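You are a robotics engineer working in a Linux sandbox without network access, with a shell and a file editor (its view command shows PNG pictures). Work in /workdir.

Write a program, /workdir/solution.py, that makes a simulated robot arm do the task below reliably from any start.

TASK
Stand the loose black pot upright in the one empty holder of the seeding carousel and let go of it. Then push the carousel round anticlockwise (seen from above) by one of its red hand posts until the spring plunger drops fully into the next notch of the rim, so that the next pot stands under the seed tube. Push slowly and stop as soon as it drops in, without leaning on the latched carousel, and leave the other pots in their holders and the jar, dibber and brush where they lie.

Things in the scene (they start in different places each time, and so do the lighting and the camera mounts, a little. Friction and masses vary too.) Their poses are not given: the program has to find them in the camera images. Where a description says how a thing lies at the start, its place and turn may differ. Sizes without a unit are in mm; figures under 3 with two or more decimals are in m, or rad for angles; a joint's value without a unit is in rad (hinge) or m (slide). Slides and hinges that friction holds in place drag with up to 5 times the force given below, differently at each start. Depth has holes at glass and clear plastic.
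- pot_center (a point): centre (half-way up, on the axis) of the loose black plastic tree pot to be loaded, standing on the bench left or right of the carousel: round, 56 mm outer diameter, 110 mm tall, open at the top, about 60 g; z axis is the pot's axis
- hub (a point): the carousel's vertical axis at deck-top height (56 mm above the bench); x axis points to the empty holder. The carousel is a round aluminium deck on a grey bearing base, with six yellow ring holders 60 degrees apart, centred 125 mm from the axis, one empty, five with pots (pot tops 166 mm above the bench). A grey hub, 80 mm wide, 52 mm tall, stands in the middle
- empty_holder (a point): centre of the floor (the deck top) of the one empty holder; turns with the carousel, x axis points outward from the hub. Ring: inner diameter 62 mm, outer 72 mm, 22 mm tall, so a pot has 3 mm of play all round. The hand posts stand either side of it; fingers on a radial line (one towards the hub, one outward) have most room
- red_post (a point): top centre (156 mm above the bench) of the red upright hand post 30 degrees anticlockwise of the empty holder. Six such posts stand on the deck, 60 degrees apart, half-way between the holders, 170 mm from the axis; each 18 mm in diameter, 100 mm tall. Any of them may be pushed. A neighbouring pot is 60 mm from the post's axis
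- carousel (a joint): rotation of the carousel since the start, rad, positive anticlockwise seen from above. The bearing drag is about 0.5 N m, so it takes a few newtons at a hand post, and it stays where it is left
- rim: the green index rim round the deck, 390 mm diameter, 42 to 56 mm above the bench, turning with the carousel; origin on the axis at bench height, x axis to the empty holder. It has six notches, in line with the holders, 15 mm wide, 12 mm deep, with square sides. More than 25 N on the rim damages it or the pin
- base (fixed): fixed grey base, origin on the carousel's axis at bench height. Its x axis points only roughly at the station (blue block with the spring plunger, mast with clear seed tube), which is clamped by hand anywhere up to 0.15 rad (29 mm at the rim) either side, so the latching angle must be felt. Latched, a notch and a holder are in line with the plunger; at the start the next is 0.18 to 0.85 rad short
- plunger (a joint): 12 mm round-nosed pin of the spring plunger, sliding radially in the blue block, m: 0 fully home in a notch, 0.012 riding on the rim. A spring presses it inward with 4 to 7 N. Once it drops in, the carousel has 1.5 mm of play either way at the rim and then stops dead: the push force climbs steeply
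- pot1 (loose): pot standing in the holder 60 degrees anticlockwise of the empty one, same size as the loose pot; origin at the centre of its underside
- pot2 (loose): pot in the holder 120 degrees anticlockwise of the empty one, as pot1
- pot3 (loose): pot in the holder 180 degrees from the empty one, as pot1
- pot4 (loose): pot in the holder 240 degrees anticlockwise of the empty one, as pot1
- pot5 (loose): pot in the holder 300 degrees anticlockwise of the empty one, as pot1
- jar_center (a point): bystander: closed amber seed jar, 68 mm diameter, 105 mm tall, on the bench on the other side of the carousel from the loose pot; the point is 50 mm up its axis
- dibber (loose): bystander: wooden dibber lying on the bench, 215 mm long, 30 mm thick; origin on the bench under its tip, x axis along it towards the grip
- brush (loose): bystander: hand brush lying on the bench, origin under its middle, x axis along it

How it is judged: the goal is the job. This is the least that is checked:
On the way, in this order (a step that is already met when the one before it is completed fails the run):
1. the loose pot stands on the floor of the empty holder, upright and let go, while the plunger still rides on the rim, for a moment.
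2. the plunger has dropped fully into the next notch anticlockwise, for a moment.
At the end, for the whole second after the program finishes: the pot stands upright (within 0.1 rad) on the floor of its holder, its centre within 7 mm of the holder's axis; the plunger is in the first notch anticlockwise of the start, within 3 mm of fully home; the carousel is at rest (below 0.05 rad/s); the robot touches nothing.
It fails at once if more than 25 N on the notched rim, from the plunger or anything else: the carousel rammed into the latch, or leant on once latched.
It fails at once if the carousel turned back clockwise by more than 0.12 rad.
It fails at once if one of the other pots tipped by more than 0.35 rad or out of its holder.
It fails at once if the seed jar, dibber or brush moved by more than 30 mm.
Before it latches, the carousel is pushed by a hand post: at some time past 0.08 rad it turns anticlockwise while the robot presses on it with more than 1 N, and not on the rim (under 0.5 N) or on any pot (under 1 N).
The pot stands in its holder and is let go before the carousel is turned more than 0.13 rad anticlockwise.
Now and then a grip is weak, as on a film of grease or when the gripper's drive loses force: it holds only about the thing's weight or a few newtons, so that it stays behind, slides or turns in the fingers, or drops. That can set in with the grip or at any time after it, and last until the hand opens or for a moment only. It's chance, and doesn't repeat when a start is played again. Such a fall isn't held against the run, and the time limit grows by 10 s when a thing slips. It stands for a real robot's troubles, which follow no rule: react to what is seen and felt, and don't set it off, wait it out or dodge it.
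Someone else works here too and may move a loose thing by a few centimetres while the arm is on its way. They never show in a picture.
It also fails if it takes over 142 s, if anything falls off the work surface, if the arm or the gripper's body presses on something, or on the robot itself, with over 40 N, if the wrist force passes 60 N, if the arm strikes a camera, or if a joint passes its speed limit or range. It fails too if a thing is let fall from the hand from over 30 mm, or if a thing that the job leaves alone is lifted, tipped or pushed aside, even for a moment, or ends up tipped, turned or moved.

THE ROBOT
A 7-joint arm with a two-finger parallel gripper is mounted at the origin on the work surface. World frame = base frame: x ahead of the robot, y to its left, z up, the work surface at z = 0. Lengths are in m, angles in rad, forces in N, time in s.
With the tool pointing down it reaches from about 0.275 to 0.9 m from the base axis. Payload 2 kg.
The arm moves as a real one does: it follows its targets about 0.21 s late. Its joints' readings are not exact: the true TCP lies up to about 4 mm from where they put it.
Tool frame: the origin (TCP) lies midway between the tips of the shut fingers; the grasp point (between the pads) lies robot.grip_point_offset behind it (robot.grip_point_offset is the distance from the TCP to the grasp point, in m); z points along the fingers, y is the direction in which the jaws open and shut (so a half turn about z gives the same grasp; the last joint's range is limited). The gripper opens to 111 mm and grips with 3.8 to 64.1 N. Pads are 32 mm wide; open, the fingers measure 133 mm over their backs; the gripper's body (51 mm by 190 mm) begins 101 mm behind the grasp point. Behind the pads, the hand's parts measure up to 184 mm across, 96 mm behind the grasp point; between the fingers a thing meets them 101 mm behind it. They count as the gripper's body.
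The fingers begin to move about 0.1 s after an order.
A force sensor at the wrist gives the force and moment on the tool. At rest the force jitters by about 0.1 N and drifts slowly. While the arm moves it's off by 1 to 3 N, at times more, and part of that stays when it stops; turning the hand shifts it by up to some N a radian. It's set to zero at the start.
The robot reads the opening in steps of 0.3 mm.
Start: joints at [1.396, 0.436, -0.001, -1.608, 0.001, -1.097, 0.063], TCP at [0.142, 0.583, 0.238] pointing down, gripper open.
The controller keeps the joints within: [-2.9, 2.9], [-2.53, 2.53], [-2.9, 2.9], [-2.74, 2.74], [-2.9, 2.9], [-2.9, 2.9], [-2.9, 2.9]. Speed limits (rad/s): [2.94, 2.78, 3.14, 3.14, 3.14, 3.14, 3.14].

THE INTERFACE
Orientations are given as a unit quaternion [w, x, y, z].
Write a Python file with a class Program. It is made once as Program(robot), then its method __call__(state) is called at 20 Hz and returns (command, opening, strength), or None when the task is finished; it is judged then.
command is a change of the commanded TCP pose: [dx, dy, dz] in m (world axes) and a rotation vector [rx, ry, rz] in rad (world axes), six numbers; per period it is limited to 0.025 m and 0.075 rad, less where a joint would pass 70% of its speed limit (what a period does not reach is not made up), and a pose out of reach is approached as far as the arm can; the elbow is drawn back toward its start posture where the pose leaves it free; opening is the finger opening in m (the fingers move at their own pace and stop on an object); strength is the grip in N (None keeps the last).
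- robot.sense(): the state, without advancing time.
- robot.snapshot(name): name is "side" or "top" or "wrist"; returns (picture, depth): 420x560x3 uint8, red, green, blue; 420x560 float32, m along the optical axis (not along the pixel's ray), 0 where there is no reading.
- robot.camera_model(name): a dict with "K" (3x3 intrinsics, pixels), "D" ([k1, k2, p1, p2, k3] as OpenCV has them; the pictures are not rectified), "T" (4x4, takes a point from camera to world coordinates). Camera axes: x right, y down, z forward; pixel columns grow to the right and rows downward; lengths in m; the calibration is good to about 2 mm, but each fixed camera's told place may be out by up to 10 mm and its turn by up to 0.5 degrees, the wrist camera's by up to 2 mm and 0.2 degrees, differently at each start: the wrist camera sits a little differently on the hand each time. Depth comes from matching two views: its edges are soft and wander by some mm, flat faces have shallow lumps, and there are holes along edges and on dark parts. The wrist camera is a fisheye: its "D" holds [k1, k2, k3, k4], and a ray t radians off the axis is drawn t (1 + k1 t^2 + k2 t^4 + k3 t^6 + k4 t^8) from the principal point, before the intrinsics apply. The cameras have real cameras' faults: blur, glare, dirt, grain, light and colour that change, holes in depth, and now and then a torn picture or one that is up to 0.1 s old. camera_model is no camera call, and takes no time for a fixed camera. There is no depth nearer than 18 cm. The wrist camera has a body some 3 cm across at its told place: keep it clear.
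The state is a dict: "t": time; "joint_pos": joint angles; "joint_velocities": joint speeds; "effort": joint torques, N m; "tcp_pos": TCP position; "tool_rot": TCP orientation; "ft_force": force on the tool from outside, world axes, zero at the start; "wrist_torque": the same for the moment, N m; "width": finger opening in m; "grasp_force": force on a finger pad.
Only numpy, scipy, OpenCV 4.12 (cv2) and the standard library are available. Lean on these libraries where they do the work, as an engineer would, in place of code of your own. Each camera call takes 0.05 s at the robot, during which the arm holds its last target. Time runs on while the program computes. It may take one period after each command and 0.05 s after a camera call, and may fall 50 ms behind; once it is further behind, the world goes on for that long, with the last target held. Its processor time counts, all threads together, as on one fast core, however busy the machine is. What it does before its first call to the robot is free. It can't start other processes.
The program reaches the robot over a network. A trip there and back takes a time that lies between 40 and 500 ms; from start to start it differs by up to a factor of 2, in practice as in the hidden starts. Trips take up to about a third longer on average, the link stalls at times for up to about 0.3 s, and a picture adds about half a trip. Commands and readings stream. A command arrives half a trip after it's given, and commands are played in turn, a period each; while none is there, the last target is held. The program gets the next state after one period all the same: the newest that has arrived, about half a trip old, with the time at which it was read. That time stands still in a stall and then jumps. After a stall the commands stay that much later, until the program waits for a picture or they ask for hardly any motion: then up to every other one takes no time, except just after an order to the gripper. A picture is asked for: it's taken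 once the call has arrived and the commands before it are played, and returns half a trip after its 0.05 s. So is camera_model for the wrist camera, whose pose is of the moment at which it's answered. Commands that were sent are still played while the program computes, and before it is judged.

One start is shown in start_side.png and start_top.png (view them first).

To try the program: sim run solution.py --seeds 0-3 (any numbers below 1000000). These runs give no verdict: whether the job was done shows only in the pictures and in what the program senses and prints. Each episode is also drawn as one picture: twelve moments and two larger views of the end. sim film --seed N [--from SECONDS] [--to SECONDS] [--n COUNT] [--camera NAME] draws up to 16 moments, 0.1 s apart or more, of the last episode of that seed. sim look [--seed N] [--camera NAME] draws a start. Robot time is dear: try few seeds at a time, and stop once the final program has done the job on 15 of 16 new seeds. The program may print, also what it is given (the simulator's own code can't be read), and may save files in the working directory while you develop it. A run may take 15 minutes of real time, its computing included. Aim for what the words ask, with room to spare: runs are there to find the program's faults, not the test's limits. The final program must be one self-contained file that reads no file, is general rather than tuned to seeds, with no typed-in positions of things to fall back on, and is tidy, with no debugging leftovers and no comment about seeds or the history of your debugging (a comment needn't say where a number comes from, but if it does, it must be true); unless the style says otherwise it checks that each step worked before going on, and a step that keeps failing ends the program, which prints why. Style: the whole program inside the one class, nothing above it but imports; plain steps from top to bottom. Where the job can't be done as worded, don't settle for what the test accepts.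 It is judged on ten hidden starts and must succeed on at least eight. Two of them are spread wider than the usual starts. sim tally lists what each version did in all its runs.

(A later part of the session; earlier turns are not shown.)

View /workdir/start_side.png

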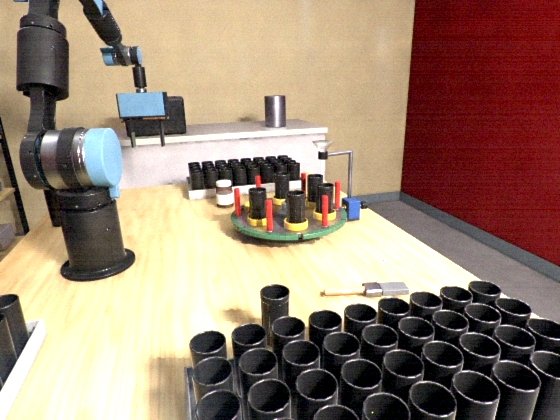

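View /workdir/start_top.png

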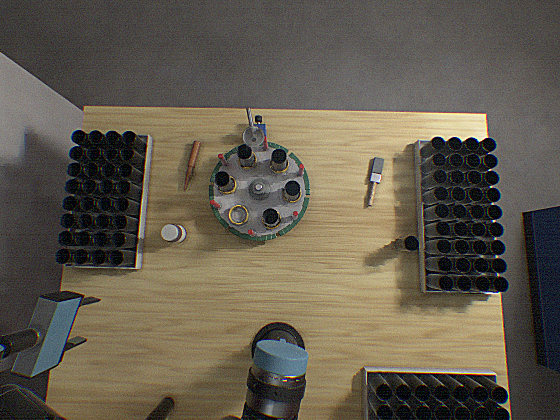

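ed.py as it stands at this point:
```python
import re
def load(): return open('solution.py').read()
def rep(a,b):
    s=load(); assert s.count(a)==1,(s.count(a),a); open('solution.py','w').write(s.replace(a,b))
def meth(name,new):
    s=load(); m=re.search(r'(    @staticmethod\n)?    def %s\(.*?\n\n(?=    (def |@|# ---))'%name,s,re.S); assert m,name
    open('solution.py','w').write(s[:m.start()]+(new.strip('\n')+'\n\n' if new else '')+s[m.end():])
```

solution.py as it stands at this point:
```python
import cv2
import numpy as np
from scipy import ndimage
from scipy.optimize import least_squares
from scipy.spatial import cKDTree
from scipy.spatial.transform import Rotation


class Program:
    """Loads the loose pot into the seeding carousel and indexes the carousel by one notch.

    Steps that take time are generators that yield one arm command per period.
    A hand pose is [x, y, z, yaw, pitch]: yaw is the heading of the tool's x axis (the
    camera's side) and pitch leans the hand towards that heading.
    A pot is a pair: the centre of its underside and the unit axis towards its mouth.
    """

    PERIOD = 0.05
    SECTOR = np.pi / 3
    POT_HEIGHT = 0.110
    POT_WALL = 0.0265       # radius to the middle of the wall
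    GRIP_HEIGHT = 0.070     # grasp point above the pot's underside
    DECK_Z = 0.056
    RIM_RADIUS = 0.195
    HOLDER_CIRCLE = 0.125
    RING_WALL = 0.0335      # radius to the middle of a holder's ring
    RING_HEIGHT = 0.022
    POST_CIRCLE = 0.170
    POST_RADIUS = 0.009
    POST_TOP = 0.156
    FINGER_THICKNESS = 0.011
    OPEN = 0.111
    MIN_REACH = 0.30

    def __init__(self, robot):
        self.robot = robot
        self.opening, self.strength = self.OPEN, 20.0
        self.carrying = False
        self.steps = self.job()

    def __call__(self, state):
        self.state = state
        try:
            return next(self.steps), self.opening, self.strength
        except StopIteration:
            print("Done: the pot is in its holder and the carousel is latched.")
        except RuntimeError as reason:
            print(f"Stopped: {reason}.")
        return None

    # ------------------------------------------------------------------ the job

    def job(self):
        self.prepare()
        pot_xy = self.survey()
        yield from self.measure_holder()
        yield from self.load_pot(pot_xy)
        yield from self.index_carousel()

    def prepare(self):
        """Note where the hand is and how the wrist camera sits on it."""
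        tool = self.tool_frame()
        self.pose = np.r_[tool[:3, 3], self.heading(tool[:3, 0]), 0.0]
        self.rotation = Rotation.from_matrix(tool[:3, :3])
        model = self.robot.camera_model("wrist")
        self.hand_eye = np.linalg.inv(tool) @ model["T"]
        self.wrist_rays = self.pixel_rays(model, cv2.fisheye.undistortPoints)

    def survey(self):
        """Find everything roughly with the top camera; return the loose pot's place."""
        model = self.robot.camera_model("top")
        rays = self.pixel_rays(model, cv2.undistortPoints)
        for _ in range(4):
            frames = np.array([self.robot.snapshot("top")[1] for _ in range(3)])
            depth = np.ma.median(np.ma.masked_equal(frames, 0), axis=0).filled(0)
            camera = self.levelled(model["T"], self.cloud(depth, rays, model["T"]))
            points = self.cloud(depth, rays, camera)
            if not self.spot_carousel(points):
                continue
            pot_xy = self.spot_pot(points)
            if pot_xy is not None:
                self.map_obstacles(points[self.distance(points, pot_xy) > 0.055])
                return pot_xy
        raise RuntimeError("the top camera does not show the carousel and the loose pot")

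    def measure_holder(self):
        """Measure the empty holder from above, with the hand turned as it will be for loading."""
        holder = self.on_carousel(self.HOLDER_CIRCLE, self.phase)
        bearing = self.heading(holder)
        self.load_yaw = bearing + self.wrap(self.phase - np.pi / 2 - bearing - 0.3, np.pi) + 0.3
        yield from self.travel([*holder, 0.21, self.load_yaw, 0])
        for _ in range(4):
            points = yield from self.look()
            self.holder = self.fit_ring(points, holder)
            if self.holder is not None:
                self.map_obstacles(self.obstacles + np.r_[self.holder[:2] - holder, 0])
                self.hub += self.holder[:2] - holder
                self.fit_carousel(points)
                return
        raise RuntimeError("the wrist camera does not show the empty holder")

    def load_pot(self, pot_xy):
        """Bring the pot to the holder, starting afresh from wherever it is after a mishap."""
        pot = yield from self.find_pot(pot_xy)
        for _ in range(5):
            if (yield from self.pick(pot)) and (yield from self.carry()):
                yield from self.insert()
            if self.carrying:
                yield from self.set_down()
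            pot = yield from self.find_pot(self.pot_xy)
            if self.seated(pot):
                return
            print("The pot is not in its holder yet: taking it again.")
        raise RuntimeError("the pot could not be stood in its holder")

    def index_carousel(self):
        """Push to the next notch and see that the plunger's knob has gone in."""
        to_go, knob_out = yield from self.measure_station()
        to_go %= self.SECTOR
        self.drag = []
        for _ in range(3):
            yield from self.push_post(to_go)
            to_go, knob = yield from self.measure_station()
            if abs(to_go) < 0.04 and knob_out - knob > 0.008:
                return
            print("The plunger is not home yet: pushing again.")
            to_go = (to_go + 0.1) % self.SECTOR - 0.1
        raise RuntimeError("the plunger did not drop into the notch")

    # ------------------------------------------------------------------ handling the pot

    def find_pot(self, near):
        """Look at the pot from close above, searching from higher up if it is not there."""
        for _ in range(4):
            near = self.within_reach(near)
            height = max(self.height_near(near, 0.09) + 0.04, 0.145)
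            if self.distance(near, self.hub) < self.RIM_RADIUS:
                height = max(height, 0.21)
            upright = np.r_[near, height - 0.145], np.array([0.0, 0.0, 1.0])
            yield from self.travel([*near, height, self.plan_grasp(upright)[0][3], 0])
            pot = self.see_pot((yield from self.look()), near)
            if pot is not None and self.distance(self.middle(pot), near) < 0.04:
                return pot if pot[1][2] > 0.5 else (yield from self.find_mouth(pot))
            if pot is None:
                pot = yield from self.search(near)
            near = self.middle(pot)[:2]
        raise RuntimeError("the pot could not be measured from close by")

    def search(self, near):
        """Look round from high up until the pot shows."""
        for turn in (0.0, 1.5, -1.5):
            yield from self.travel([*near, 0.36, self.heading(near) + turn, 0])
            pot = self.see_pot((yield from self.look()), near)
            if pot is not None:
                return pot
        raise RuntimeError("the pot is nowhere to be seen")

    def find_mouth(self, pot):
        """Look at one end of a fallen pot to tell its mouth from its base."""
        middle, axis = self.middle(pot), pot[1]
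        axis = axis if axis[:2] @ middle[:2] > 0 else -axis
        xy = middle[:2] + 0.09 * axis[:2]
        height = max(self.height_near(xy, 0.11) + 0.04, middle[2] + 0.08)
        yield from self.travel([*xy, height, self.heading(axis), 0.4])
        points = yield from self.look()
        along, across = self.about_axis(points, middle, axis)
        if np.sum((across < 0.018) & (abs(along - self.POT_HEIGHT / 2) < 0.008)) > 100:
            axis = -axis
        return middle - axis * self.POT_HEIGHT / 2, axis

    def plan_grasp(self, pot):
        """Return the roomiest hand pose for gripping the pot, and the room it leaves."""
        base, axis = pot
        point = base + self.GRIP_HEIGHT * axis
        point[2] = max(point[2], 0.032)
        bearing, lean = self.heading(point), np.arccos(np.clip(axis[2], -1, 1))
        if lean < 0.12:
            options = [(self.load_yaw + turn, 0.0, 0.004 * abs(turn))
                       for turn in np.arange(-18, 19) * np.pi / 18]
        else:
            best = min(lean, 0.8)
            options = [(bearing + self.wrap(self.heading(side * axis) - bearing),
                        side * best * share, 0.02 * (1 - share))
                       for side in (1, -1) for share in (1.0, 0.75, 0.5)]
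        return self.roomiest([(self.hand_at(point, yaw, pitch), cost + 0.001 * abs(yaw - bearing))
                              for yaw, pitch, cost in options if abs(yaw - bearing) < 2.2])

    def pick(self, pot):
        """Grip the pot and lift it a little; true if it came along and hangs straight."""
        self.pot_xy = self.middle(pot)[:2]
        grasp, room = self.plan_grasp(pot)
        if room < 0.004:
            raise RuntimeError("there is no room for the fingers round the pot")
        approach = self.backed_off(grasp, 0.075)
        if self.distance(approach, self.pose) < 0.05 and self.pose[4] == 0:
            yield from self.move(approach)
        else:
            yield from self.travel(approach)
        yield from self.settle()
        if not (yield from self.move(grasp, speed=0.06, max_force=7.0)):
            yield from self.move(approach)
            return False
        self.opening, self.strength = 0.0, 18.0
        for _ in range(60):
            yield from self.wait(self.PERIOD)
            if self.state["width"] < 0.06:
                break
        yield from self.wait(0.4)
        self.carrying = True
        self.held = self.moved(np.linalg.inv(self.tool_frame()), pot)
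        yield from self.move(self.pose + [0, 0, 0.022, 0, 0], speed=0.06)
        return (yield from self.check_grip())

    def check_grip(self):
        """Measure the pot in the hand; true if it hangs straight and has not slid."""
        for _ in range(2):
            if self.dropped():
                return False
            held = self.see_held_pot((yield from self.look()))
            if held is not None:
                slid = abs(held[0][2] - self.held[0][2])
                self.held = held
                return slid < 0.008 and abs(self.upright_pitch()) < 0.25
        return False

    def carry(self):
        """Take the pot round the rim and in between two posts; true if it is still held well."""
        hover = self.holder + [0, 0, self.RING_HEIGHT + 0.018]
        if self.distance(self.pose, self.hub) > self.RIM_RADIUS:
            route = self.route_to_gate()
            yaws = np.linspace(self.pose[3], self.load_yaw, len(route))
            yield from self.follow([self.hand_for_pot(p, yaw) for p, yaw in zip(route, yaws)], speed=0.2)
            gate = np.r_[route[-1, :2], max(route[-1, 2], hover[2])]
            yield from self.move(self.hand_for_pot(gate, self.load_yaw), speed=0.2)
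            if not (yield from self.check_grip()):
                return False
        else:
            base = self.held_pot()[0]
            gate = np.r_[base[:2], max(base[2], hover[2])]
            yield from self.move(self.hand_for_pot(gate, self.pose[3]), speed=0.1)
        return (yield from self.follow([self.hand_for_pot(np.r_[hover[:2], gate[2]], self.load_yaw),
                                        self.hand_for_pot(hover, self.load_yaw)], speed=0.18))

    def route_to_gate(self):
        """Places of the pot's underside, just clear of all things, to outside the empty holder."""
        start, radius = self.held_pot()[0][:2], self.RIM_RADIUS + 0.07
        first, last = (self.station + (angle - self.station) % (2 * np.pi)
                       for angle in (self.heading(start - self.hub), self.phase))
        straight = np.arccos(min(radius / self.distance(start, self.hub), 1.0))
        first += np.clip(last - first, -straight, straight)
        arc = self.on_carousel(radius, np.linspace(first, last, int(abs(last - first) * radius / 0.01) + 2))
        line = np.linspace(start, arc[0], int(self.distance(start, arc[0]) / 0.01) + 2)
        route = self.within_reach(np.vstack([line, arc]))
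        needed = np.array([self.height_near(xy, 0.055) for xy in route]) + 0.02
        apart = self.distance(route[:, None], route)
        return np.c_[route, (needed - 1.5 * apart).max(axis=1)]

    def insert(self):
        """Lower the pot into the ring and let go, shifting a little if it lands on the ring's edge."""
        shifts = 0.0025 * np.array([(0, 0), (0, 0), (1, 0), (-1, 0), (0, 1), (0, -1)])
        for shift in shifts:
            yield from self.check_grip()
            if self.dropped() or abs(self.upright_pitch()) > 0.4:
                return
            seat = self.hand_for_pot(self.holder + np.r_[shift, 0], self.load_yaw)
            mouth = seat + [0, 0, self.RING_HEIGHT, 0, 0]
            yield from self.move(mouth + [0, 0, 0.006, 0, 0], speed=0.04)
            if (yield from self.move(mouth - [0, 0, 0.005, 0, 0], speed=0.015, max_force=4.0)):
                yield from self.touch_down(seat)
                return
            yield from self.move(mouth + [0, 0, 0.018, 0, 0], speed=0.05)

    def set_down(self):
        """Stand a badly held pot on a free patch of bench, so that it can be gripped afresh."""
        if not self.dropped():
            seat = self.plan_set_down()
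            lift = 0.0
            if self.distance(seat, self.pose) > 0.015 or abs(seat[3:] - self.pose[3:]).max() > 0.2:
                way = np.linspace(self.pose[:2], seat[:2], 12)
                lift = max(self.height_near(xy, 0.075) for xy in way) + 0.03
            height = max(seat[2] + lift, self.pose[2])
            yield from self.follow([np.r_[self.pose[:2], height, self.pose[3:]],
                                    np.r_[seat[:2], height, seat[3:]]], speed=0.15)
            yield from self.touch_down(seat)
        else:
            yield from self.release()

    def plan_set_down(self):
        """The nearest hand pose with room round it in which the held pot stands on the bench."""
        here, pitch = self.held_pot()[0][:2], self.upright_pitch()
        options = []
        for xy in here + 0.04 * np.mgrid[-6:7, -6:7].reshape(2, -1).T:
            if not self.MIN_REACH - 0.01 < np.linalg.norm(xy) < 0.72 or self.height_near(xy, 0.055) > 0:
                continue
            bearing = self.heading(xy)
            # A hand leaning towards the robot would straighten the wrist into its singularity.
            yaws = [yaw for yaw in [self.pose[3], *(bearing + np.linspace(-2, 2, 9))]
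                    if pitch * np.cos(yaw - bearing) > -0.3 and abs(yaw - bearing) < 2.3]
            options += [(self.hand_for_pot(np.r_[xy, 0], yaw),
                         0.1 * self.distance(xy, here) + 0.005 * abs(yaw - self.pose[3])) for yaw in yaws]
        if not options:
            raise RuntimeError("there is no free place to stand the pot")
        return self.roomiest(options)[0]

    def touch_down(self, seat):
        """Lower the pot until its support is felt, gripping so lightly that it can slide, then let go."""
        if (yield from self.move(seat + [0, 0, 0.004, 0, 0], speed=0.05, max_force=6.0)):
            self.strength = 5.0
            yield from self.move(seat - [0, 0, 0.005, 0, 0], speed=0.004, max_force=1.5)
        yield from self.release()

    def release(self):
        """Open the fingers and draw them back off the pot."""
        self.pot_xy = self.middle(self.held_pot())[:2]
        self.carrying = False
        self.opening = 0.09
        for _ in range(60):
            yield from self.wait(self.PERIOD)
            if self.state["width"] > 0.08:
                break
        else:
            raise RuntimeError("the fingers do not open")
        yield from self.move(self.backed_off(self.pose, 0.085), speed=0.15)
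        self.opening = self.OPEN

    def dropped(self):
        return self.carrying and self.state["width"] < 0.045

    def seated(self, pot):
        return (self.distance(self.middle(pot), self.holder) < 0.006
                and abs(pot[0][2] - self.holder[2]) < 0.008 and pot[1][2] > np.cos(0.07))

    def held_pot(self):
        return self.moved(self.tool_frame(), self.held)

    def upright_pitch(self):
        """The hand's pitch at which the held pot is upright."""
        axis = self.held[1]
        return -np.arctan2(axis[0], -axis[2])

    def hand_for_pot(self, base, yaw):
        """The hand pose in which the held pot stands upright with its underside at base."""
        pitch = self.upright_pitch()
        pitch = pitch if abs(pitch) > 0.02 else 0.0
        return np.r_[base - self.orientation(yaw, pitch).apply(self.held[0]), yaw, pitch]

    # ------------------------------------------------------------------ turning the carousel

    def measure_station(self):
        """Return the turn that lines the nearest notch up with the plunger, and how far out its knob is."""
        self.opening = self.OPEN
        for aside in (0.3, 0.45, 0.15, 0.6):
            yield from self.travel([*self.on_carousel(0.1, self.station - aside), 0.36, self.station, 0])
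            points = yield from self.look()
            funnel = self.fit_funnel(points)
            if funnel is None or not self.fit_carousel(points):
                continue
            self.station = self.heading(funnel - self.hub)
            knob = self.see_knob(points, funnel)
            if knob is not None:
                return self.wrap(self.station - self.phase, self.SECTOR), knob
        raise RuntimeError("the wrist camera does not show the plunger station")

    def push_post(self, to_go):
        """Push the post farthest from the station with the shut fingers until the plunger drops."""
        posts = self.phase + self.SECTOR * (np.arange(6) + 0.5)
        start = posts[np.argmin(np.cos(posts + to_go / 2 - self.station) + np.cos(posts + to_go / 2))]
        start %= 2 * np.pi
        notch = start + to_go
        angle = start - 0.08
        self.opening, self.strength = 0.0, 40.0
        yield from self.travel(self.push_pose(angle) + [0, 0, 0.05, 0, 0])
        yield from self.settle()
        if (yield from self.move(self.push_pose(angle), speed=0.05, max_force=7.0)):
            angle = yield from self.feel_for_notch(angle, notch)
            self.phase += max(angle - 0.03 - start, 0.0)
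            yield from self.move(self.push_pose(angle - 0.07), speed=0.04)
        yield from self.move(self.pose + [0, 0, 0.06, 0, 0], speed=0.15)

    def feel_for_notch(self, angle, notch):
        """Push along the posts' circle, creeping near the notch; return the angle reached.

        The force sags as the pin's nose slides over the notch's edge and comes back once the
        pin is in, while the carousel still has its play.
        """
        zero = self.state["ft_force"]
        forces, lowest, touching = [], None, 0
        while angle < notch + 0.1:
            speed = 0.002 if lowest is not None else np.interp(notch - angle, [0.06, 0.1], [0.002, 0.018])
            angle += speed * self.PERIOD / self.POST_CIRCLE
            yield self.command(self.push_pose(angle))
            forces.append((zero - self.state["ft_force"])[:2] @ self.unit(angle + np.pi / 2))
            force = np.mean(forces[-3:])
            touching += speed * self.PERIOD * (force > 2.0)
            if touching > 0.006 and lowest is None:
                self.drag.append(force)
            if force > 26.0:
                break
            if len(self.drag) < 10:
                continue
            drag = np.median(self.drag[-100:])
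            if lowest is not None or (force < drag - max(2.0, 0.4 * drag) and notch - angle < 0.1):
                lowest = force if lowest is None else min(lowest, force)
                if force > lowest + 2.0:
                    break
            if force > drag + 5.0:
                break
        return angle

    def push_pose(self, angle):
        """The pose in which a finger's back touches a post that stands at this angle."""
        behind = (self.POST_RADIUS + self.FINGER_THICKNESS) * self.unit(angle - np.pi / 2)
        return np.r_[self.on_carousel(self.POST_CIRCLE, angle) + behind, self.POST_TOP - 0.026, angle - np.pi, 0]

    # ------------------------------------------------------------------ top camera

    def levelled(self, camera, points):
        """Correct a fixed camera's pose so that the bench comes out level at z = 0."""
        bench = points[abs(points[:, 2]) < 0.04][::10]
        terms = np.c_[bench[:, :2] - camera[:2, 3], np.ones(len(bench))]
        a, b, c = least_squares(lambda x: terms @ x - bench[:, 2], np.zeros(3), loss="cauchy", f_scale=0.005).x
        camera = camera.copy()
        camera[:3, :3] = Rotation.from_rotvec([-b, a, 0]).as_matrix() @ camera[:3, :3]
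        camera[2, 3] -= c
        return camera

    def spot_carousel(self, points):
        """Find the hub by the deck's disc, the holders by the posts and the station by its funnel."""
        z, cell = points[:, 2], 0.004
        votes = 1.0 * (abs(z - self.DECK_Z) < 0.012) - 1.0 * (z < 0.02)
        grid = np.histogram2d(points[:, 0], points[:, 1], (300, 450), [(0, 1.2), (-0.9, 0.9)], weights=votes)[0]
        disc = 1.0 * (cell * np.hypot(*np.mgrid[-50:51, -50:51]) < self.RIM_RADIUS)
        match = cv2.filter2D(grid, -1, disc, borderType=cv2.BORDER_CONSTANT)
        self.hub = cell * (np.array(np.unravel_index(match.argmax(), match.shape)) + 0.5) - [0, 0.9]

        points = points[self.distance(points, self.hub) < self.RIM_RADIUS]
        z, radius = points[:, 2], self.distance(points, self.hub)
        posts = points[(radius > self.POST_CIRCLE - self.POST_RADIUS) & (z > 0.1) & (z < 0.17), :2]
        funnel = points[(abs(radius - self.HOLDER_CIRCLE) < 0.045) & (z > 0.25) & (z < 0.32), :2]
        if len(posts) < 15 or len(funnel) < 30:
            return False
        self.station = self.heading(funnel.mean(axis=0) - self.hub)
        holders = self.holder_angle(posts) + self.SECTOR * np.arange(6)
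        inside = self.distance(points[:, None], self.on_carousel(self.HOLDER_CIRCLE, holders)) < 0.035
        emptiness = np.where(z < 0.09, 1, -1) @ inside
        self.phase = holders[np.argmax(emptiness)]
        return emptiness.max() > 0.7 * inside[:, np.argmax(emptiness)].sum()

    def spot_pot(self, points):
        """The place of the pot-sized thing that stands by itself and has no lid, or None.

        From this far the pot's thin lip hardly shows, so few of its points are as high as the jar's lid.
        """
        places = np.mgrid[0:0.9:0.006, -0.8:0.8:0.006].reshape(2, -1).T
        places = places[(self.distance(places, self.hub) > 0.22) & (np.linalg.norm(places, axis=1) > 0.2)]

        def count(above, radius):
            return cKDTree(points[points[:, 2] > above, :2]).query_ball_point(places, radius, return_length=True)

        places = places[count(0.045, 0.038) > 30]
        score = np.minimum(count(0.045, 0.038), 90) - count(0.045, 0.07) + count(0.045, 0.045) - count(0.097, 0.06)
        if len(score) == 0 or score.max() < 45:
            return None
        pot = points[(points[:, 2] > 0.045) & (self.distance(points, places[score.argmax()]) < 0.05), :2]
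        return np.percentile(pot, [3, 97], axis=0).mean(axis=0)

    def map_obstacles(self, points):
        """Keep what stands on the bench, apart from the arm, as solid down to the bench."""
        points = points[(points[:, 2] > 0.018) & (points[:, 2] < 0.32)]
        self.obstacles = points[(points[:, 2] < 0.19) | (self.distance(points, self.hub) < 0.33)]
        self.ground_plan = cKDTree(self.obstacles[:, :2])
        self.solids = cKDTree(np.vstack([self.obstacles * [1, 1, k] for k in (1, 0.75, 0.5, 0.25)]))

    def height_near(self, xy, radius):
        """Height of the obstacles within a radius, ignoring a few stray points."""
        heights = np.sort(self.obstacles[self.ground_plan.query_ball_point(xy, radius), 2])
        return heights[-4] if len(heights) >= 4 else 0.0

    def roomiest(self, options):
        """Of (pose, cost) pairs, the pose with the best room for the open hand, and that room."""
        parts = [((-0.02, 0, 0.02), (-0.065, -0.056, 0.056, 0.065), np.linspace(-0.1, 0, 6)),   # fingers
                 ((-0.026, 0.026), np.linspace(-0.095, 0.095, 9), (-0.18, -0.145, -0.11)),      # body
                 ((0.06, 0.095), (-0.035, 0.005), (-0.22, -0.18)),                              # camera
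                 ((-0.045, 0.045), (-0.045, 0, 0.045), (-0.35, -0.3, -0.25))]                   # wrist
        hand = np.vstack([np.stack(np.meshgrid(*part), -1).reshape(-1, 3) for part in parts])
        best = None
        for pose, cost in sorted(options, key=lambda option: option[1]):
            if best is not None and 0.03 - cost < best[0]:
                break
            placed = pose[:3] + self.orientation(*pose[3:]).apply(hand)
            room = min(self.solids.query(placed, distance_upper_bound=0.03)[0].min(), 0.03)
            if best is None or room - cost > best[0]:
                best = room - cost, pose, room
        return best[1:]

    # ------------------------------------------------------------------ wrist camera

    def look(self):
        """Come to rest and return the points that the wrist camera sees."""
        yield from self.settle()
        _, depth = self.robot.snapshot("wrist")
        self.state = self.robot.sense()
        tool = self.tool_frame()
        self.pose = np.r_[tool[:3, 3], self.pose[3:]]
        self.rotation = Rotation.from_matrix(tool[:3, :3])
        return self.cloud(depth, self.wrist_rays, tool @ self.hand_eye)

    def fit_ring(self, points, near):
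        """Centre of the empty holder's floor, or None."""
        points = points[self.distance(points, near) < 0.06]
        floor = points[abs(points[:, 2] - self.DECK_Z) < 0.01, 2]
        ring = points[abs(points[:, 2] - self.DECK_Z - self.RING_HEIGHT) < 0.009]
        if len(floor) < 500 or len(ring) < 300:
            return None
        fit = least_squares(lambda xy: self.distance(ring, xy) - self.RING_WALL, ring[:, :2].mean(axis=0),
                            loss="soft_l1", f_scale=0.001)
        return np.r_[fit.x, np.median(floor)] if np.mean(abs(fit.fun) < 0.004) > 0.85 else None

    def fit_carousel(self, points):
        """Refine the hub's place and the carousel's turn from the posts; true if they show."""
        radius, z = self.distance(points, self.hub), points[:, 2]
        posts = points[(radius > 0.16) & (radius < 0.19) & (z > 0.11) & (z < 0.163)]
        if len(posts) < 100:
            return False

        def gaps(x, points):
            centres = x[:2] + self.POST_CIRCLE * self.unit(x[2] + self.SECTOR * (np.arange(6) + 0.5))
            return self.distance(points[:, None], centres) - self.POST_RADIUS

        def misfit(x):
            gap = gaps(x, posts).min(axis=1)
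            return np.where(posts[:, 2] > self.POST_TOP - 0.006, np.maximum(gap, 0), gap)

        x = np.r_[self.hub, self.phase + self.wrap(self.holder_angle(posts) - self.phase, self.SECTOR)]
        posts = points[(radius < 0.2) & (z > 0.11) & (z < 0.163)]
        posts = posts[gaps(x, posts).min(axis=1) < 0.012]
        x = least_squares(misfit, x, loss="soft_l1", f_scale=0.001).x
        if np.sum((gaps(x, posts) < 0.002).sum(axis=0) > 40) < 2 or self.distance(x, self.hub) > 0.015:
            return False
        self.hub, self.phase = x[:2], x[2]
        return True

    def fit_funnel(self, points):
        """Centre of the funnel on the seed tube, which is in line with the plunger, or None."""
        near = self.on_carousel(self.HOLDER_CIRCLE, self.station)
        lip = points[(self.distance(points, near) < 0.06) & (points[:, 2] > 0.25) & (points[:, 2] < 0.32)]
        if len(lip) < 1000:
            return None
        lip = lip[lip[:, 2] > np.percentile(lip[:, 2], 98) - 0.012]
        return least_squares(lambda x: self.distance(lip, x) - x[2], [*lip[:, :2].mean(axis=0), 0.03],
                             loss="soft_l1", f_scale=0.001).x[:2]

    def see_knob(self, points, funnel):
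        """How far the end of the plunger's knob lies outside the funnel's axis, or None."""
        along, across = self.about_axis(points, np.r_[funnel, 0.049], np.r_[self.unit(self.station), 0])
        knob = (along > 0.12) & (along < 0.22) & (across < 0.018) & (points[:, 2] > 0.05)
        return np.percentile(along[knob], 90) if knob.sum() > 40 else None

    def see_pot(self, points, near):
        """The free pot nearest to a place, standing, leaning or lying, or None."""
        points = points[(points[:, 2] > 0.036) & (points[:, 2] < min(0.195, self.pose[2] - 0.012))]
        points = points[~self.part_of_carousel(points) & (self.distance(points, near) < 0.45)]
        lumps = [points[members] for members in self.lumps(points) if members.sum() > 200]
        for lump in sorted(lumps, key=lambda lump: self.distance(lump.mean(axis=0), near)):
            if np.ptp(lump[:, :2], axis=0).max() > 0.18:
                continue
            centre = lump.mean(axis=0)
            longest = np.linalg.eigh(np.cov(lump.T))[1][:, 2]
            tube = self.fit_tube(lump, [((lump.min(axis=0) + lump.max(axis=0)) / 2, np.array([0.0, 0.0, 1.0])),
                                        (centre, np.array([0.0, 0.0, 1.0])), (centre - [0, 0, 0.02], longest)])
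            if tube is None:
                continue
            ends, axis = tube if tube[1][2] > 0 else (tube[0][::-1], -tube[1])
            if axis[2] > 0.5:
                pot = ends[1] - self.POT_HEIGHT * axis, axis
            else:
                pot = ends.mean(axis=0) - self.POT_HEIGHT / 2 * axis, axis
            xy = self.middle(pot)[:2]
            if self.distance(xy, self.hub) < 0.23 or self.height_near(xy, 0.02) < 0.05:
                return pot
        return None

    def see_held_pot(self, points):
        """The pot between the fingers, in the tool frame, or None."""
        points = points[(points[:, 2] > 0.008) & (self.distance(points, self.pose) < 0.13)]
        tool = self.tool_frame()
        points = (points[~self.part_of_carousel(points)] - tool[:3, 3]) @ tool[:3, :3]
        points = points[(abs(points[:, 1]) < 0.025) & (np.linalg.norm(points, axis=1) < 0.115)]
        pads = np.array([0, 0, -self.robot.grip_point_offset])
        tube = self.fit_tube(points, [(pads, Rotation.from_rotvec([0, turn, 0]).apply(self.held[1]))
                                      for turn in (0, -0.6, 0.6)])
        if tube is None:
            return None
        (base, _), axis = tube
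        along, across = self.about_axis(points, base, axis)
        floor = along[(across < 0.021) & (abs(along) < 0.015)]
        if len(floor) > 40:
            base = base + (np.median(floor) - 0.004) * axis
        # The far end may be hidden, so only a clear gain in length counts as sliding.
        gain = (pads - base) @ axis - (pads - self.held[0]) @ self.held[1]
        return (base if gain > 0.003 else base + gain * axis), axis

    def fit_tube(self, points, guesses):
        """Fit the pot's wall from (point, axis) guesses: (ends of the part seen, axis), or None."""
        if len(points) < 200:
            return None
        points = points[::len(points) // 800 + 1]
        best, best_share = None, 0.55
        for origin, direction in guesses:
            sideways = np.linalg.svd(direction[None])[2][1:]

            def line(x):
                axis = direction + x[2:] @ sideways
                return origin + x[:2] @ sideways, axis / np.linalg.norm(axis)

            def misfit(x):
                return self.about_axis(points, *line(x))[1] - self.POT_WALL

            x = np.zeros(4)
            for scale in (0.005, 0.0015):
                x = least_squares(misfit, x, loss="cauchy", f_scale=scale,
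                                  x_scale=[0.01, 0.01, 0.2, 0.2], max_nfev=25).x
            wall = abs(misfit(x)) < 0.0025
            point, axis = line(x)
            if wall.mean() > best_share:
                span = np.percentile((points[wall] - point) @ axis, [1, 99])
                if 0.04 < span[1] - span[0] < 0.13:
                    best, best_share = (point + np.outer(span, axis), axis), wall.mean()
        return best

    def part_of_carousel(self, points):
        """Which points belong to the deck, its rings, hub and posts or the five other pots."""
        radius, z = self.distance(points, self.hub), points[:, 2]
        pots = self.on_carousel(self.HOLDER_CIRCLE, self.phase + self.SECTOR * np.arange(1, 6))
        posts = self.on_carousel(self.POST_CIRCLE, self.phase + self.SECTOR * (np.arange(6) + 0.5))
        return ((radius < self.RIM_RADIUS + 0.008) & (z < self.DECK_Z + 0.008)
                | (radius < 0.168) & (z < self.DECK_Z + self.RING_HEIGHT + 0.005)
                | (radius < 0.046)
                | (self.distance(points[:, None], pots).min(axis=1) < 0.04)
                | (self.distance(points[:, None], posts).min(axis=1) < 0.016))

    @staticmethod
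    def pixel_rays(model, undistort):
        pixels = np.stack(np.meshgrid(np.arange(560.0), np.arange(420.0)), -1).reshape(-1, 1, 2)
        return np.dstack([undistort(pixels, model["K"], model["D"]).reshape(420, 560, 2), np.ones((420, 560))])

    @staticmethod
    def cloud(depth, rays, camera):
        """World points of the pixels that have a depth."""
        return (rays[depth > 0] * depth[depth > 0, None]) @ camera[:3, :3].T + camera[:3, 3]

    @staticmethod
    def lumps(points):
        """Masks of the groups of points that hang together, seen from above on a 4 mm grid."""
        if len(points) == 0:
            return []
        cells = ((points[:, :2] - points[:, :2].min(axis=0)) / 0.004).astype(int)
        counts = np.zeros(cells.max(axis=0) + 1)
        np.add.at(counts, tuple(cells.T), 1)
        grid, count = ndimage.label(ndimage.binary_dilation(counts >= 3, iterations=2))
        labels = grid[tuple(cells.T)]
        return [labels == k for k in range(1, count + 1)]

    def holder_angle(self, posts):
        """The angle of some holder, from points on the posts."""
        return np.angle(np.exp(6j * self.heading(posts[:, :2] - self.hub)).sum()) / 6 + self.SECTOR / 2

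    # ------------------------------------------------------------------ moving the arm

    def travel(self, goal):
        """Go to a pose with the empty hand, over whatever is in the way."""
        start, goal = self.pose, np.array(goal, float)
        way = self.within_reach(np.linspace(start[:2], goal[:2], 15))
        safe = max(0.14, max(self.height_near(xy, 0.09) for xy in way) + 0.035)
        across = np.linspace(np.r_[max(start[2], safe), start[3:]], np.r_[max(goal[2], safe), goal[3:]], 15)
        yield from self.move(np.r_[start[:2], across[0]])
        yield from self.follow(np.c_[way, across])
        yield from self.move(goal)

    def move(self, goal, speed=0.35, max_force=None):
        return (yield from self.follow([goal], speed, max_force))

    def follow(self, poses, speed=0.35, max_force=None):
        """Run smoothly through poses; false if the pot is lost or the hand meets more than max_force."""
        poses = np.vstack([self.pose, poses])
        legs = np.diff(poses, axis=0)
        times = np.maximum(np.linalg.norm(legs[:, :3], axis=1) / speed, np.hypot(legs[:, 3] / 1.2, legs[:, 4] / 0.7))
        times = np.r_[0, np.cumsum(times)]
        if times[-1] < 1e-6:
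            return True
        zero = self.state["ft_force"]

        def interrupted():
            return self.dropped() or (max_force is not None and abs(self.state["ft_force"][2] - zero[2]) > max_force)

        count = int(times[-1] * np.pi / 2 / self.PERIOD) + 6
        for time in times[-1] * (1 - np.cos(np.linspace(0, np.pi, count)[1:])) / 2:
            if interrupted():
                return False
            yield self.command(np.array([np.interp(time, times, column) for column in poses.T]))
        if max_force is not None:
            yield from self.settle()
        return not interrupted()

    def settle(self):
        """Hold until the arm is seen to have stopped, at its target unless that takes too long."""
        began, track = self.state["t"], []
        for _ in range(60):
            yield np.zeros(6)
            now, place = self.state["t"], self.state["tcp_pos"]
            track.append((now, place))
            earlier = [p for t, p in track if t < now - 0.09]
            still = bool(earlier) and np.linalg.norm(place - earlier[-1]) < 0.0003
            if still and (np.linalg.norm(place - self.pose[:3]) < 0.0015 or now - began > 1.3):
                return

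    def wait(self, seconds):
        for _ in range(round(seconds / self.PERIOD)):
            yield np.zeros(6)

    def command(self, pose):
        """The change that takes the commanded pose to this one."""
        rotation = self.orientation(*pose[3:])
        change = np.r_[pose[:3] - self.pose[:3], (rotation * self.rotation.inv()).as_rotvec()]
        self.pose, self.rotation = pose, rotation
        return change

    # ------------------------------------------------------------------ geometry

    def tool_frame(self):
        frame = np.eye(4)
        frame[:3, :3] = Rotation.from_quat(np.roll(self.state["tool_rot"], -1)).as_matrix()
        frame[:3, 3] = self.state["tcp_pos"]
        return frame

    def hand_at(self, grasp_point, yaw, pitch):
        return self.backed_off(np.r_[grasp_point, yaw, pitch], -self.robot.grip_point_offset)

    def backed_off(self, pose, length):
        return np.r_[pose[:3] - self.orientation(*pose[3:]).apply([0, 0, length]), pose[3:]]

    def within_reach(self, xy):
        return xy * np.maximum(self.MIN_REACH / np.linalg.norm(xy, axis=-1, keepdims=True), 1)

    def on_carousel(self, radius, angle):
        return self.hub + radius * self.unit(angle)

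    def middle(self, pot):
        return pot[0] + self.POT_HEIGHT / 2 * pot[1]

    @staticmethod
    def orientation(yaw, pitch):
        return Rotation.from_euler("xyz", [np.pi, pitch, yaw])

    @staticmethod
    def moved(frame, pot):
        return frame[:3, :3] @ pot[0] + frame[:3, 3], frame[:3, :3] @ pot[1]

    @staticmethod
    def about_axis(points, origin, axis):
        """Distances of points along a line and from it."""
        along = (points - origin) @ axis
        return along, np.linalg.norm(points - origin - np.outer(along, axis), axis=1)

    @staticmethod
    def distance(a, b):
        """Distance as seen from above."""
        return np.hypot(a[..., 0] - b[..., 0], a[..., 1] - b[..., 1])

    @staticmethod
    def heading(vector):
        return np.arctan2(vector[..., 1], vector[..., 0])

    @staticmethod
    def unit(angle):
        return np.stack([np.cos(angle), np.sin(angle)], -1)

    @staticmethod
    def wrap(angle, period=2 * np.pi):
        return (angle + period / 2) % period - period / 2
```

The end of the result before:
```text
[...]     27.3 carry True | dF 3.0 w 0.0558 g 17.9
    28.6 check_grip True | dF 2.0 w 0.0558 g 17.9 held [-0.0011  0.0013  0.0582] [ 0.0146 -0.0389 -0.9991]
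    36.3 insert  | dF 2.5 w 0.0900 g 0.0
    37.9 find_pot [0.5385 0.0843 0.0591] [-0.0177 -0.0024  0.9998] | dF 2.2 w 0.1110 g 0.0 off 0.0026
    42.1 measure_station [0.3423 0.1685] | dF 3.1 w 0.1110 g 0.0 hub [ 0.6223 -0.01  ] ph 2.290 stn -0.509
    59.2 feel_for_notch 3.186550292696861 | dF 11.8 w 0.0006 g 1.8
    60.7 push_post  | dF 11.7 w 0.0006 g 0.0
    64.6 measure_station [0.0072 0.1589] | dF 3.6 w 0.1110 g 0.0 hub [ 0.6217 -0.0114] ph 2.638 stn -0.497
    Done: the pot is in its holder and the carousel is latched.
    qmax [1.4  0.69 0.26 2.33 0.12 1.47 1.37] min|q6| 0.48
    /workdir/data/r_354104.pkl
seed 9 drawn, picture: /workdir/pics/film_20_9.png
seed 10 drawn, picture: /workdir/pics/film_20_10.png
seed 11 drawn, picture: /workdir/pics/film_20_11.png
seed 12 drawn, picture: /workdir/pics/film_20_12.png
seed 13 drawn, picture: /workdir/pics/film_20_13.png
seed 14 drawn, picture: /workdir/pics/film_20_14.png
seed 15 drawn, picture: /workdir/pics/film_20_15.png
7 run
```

```bash
cd /workdir; python3 - <<'E'
from ed import *
rep('''                slid = abs(held[0][2] - self.held[0][2])
                self.held = held
                return slid < 0.008 and''','''                shift = np.linalg.norm(held[0] - self.held[0])
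                self.held = held
                return shift < 0.009 and''')
rep('''        self.opening, self.strength = 0.0, 18.0
        for _ in range(60):
''','''        self.strength = 18.0
        for self.opening in (*np.linspace(0.08, 0.05, 12), 0.0):
            yield from self.wait(self.PERIOD)
        for _ in range(60):
''')
E
cat > fault.py <<'E'

Dev=Program
class Program(Dev):
    fired=None
    def __call__(s,st):
        r=super().__call__(st)
        if r is None: return r
        if s.fired is None and s.carrying:
            p=s.pose; rho=s.distance(p,s.hub); d=s.distance(p,s.pot_xy); dh=s.distance(p,s.holder)
            if TRIG: s.fired=0; print('FAULT at',st['t'],p)
        if s.fired is not None and s.fired<NPER:
            s.fired+=1; return r[0],OPENW,r[2]
        return r
E
cat > mkf.sh <<'E'
#!/bin/bash
(cat solution.py devtail.py; sed "s/TRIG/$1/;s/NPER/$2/;s/OPENW/$3/" fault.py) > devf.py
E
chmod +x mkf.sh
./mkf.sh "d>.12" 8 .06; sim run devf.py --seeds 9
./mkf.sh "dh<.15 and p[2]>.15" 8 .06; sim run devf.py --seeds 14
./mkf.sh "dh<.10" 8 .06; sim run devf.py --seeds 13
./mkf.sh "dh<.03" 8 .06; sim run devf.py --seeds 11
cat > v5.py <<'E'
import pickle,glob,cv2,numpy as np,sys
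im=np.full((700,1500,3),255,np.uint8);rng=np.random.default_rng(0)
for y in range(0,20,5): cv2.line(im,(0,600-y*35),(1500,600-y*35),(200,)*3);cv2.putText(im,str(y),(0,600-y*35),0,.5,0)
cv2.line(im,(1300,0),(1300,700),(0,0,0))
for f in sys.argv[1:] or glob.glob('data/r_*'):
    L=np.array(pickle.load(open(f,'rb'))['log']);L=L[L[:,-1]>0]
    if not len(L): continue
    F=np.linalg.norm(L[:,9:11]-L[0,9:11],axis=1);t=L[:,0]-L[L[:,-1]==1][-1,0]
    cv2.polylines(im,[np.c_[1300+t*95,600-F*35].astype(np.int32)],False,rng.integers(0,220,3).tolist())
cv2.imwrite('m2.png',im)
E
python3 v5.py
```

View /workdir/m2.png

```text
seed 9: ran (77.34 s, 0.7 s of it while the program computed)
  peaks (forces smoothed over 0.04 s; joint_speed as a share of its limit): {'wrist_N': 12.92, 'joint_speed': 0.26}; upsets: ['pot was moved 22 mm at 8.8 s']
  printed:
    0.0 survey [ 0.4116 -0.3163]  hub [0.614 0.03 ] ph 2.737 stn 0.410
    6.7 measure_holder  | dF 3.1 w 0.1110 g 0.0 hub [0.6008 0.0255] ph 2.742 stn 0.410 holder [0.4872 0.0749 0.0587]
    10.4 find_pot [ 0.382  -0.3254  0.0022] [-0.0185 -0.0022  0.9998] | dF 3.3 w 0.1110 g 0.0 off 0.4143
    17.6 check_grip True | dF 1.0 w 0.0558 g 17.9 held [0.0009 0.0014 0.0582] [-0.0148 -0.0046 -0.9999]
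    17.6 pick True | dF 4.0 w 0.0558 g 17.9
    FAULT at 18.95 [ 0.3636 -0.2042  0.0782  1.166   0.    ]
    19.9 check_grip False  held [0.0009 0.0014 0.0582] [-0.0148 -0.0046 -0.9999]
    19.9 carry False | dF 2.2 w 0.0537 g 0.0
    21.7 set_down  | dF 2.9 w 0.0900 g 0.0
    23.7 find_pot [ 0.3677 -0.1776  0.002 ] [-0.0044  0.0007  1.    ] | dF 2.3 w 0.1110 g 0.0 off 0.2794
    The pot is not in its holder yet: taking it again.
    31.2 check_grip True | dF 1.5 w 0.0558 g 18.0 held [0.0013 0.0019 0.0583] [-0.0129 -0.0097 -0.9999]
    31.2 pick True | dF 2.0 w 0.0558 g 18.0
    36.0 check_grip True | dF 1.8 w 0.0558 g 18.0 held [0.0018 0.002  0.0583] [-0.0196 -0.0126 -0.9997]
    37.4 carry True | dF 2.6 w 0.0558 g 18.0
    38.7 check_grip True | dF 2.4 w 0.0558 g 18.0 held [0.002  0.0009 0.0583] [-0.0219  0.0012 -0.9998]
    46.6 insert  | dF 8.5 w 0.0900 g 0.0
    48.1 find_pot [0.4881 0.0728 0.0587] [-0.0236  0.0099  0.9997] | dF 2.4 w 0.1110 g 0.0 off 0.0016
    51.5 measure_station [-0.2423  0.1711] | dF 2.8 w 0.1110 g 0.0 hub [0.6013 0.0253] ph 2.737 stn 0.400
    70.5 feel_for_notch 4.066286575489695 | dF 13.4 w 0.0006 g 2.1
    72.0 push_post  | dF 13.3 w 0.0006 g 0.0
    75.8 measure_station [0.0049 0.1598] | dF 5.1 w 0.1110 g 0.0 hub [0.6009 0.0242] ph 3.544 stn 0.407
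    Done: the pot is in its holder and the carousel is latched.
    qmax [1.4  0.57 0.26 2.36 0.12 1.48 1.88] min|q6| 0.46
    /workdir/data/r_357389.pkl
seed 9 drawn, picture: /workdir/pics/film_21_9.png
1 run
seed 14: ran (113.67 s, 0.8 s of it while the program computed)
  peaks (forces smoothed over 0.04 s; joint_speed as a share of its limit): {'wrist_N': 8.68, 'joint_speed': 0.69}
  printed:
    0.0 survey [ 0.4885 -0.2548]  hub [ 0.598 -0.01 ] ph 2.830 stn 0.462
    7.5 measure_holder  | dF 3.5 w 0.1110 g 0.0 hub [ 0.5947 -0.0228] ph 2.822 stn 0.462 holder [0.476  0.0174 0.0568]
    10.8 find_pot [ 0.4854 -0.2647  0.0008] [-0.0006 -0.0019  1.    ] | dF 2.8 w 0.1110 g 0.0 off 0.2824
    18.4 check_grip True | dF 1.0 w 0.0558 g 18.0 held [0.0008 0.0009 0.0581] [-0.0117 -0.0045 -0.9999]
    18.4 pick True | dF 4.7 w 0.0558 g 18.0
    FAULT at 22.4167 [0.342  0.0599 0.1524 1.2593 0.    ]
    24.0 check_grip False | dF 1.9 w 0.0567 g 0.0 held [-0.0151 -0.0042  0.0575] [ 0.0413  0.0749 -0.9963]
    24.0 carry False | dF 2.8 w 0.0567 g 0.0
    25.9 set_down  | dF 2.0 w 0.0900 g 0.0
    35.1 find_pot [0.214  0.3146 0.029 ] [ 0.8327  0.5537 -0.0015] | dF 3.2 w 0.1110 g 0.0 off 0.3926
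    The pot is not in its holder yet: taking it again.
    43.1 check_grip False | dF 1.2 w 0.0558 g 18.0 held [-0.0638  0.0003  0.0175] [ 0.9189  0.0049 -0.3945]
    43.1 pick False | dF 4.0 w 0.0558 g 18.0
    53.3 set_down  | dF 7.6 w 0.0900 g 0.0
    59.4 find_pot [0.215  0.313  0.0003] [-0.0098  0.0084  0.9999] | dF 2.8 w 0.1110 g 0.0 off 0.3951
    The pot is not in its holder yet: taking it again.
    67.0 check_grip True | dF 1.9 w 0.0561 g 17.8 held [-0.0013 -0.0004  0.0586] [ 0.0333  0.0118 -0.9994]
    67.0 pick True | dF 5.1 w 0.0561 g 17.8
    71.8 check_grip True | dF 3.4 w 0.0561 g 17.8 held [-0.0012 -0.0007  0.0586] [ 0.0302  0.0132 -0.9995]
    73.3 carry True | dF 3.0 w 0.0561 g 17.8
    74.7 check_grip True | dF 2.6 w 0.0561 g 17.8 held [-0.0016 -0.0008  0.0586] [ 0.0384  0.0154 -0.9991]
    82.7 insert  | dF 8.0 w 0.0900 g 0.0
    84.4 find_pot [0.4755 0.0156 0.0569] [-0.0013 -0.0033  1.    ] | dF 1.7 w 0.1110 g 0.0 off 0.0020
    88.1 measure_station [-0.3044  0.1707] | dF 2.9 w 0.1110 g 0.0 hub [ 0.5936 -0.0225] ph 2.824 stn 0.426
    106.9 feel_for_notch 4.0942383070343125 | dF 9.5 w 0.0006 g 1.0
    108.4 push_post  | dF 9.3 w 0.0006 g 0.0
    112.2 measure_station [0.0034 0.1598] | dF 3.4 w 0.1110 g 0.0 hub [ 0.5937 -0.0239] ph 3.576 stn 0.438
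    Done: the pot is in its holder and the carousel is latched.
    qmax [2.36 1.3  0.91 2.55 1.41 1.47 2.7 ] min|q6| 0.14
    /workdir/data/r_375058.pkl
seed 14 drawn, picture: /workdir/pics/film_22_14.png
1 run
seed 13: ran (115.37 s, 0.68 s of it while the program computed)
  peaks (forces smoothed over 0.04 s; joint_speed as a share of its limit): {'wrist_N': 11.86, 'joint_speed': 0.49}; upsets: ['pot was moved 32 mm at 4.4 s']
  printed:
    0.0 survey [0.4515 0.4003]  hub [0.63  0.026] ph 2.492 stn -0.381
    7.3 measure_holder  | dF 3.7 w 0.1110 g 0.0 hub [0.6228 0.0179] ph 2.501 stn -0.381 holder [0.5226 0.0936 0.0567]
    13.1 find_pot [0.4353 0.3595 0.0015] [-0.0165 -0.0096  0.9998] | dF 3.0 w 0.1110 g 0.0 off 0.2797
    20.6 check_grip True | dF 1.0 w 0.0558 g 18.0 held [0.0001 0.0018 0.0585] [-0.0056 -0.0043 -1.    ]
    20.6 pick True | dF 1.4 w 0.0558 g 18.0
    24.9 check_grip True | dF 2.4 w 0.0558 g 18.0 held [0.0007 0.0025 0.0584] [-0.0115 -0.0168 -0.9998]
    FAULT at 25.425 [0.444  0.1512 0.1551 0.921  0.    ]
    26.4 carry True | dF 2.5 w 0.0600 g 0.0
    27.9 check_grip False | dF 2.0 w 0.0006 g 0.0 held [-0.0149 -0.0034  0.0577] [ 0.0515  0.0553 -0.9971]
    27.9 insert  | dF 2.0 w 0.0006 g 0.0
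    29.8 set_down  | dF 1.6 w 0.0900 g 0.0
    38.8 find_pot [0.4122 0.1693 0.0281] [-0.8601  0.5099  0.0139] | dF 2.6 w 0.1110 g 0.0 off 0.1888
    The pot is not in its holder yet: taking it again.
    50.6 check_grip False | dF 1.2 w 0.0558 g 18.0 held [0.0456 0.0016 0.042 ] [-0.6913 -0.0026 -0.7225]
    50.6 pick False | dF 3.4 w 0.0558 g 18.0
    59.9 set_down  | dF 9.1 w 0.0900 g 0.0
    64.3 find_pot [0.334  0.1691 0.0011] [-0.0047 -0.0142  0.9999] | dF 3.4 w 0.1110 g 0.0 off 0.2031
    The pot is not in its holder yet: taking it again.
    72.6 check_grip True | dF 1.0 w 0.0558 g 18.0 held [0.     0.003  0.0585] [-0.0059 -0.0226 -0.9997]
    72.6 pick True | dF 1.8 w 0.0558 g 18.0
    75.8 check_grip True | dF 2.0 w 0.0558 g 18.0 held [0.0001 0.0026 0.0585] [-0.0079 -0.0168 -0.9998]
    77.3 carry True | dF 2.3 w 0.0558 g 18.0
    78.8 check_grip True | dF 2.4 w 0.0558 g 18.0 held [0.0003 0.0034 0.0585] [-0.0105 -0.0263 -0.9996]
    86.8 insert  | dF 8.7 w 0.0900 g 0.0
    88.6 find_pot [0.5214 0.0949 0.057 ] [-0.01   -0.0047  0.9999] | dF 2.5 w 0.1110 g 0.0 off 0.0021
    93.2 measure_station [0.25   0.1717] | dF 2.7 w 0.1110 g 0.0 hub [0.6218 0.0198] ph 2.495 stn -0.396
    108.2 feel_for_notch 3.2802705533712815 | dF 12.4 w 0.0006 g 2.1
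    109.8 push_post  | dF 12.3 w 0.0006 g 0.0
    113.8 measure_station [0.012  0.1598] | dF 3.9 w 0.1110 g 0.0 hub [0.6188 0.0169] ph 2.764 stn -0.366
    Done: the pot is in its holder and the carousel is latched.
    qmax [1.89 1.21 0.88 2.36 0.76 1.48 2.64] min|q6| 0.06
    /workdir/data/r_378720.pkl
seed 13 drawn, picture: /workdir/pics/film_23_13.png
1 run
seed 11: ran (60.28 s, 0.46 s of it while the program computed)
  peaks (forces smoothed over 0.04 s; joint_speed as a share of its limit): {'wrist_N': 36.71, 'joint_speed': 0.27}
  printed:
    0.0 survey [0.4839 0.3037]  hub [0.558 0.062] ph 2.164 stn -0.557
    6.7 measure_holder  | dF 3.9 w 0.1110 g 0.0 hub [0.5586 0.0535] ph 2.156 stn -0.557 holder [0.4906 0.1589 0.0555]
    10.1 find_pot [0.4847 0.2975 0.    ] [ 0.0062 -0.0152  0.9999] | dF 2.5 w 0.1110 g 0.0 off 0.1379
    17.5 check_grip True | dF 1.6 w 0.0558 g 18.0 held [0.0005 0.0036 0.0584] [-0.0115 -0.0343 -0.9993]
    17.5 pick True | dF 1.9 w 0.0558 g 18.0
    21.6 check_grip True | dF 3.2 w 0.0558 g 18.0 held [0.001  0.0024 0.0636] [-0.0168 -0.016  -0.9997]
    FAULT at 22.625 [0.4746 0.1808 0.1582 0.5934 0.    ]
    23.1 carry True | dF 2.2 w 0.0558 g 18.0
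    24.8 check_grip False | dF 2.4 w 0.0588 g 17.0 held [ 0.0012 -0.0142  0.0722] [-0.0102  0.1762 -0.9843]
    31.4 insert  | dF 37.8 w 0.0900 g 0.0
    33.1 find_pot [0.491  0.1573 0.0559] [-0.0089  0.0121  0.9999] | dF 1.7 w 0.1110 g 0.0 off 0.0009
    37.3 measure_station [0.3992 0.1705] | dF 3.6 w 0.1110 g 0.0 hub [0.5567 0.0576] ph 2.161 stn -0.582
    53.2 feel_for_notch 3.0917475527710048 | dF 13.1 w 0.0006 g 1.2
    54.8 push_post  | dF 12.6 w 0.0006 g 0.0
    58.8 measure_station [0.0095 0.16  ] | dF 4.2 w 0.1110 g 0.0 hub [0.5559 0.0564] ph 2.563 stn -0.569
    Done: the pot is in its holder and the carousel is latched.
    qmax [1.4  0.61 0.28 2.19 0.23 1.39 1.05] min|q6| 0.66
    /workdir/data/r_349271.pkl
seed 11 drawn, picture: /workdir/pics/film_24_11.png
1 run
```

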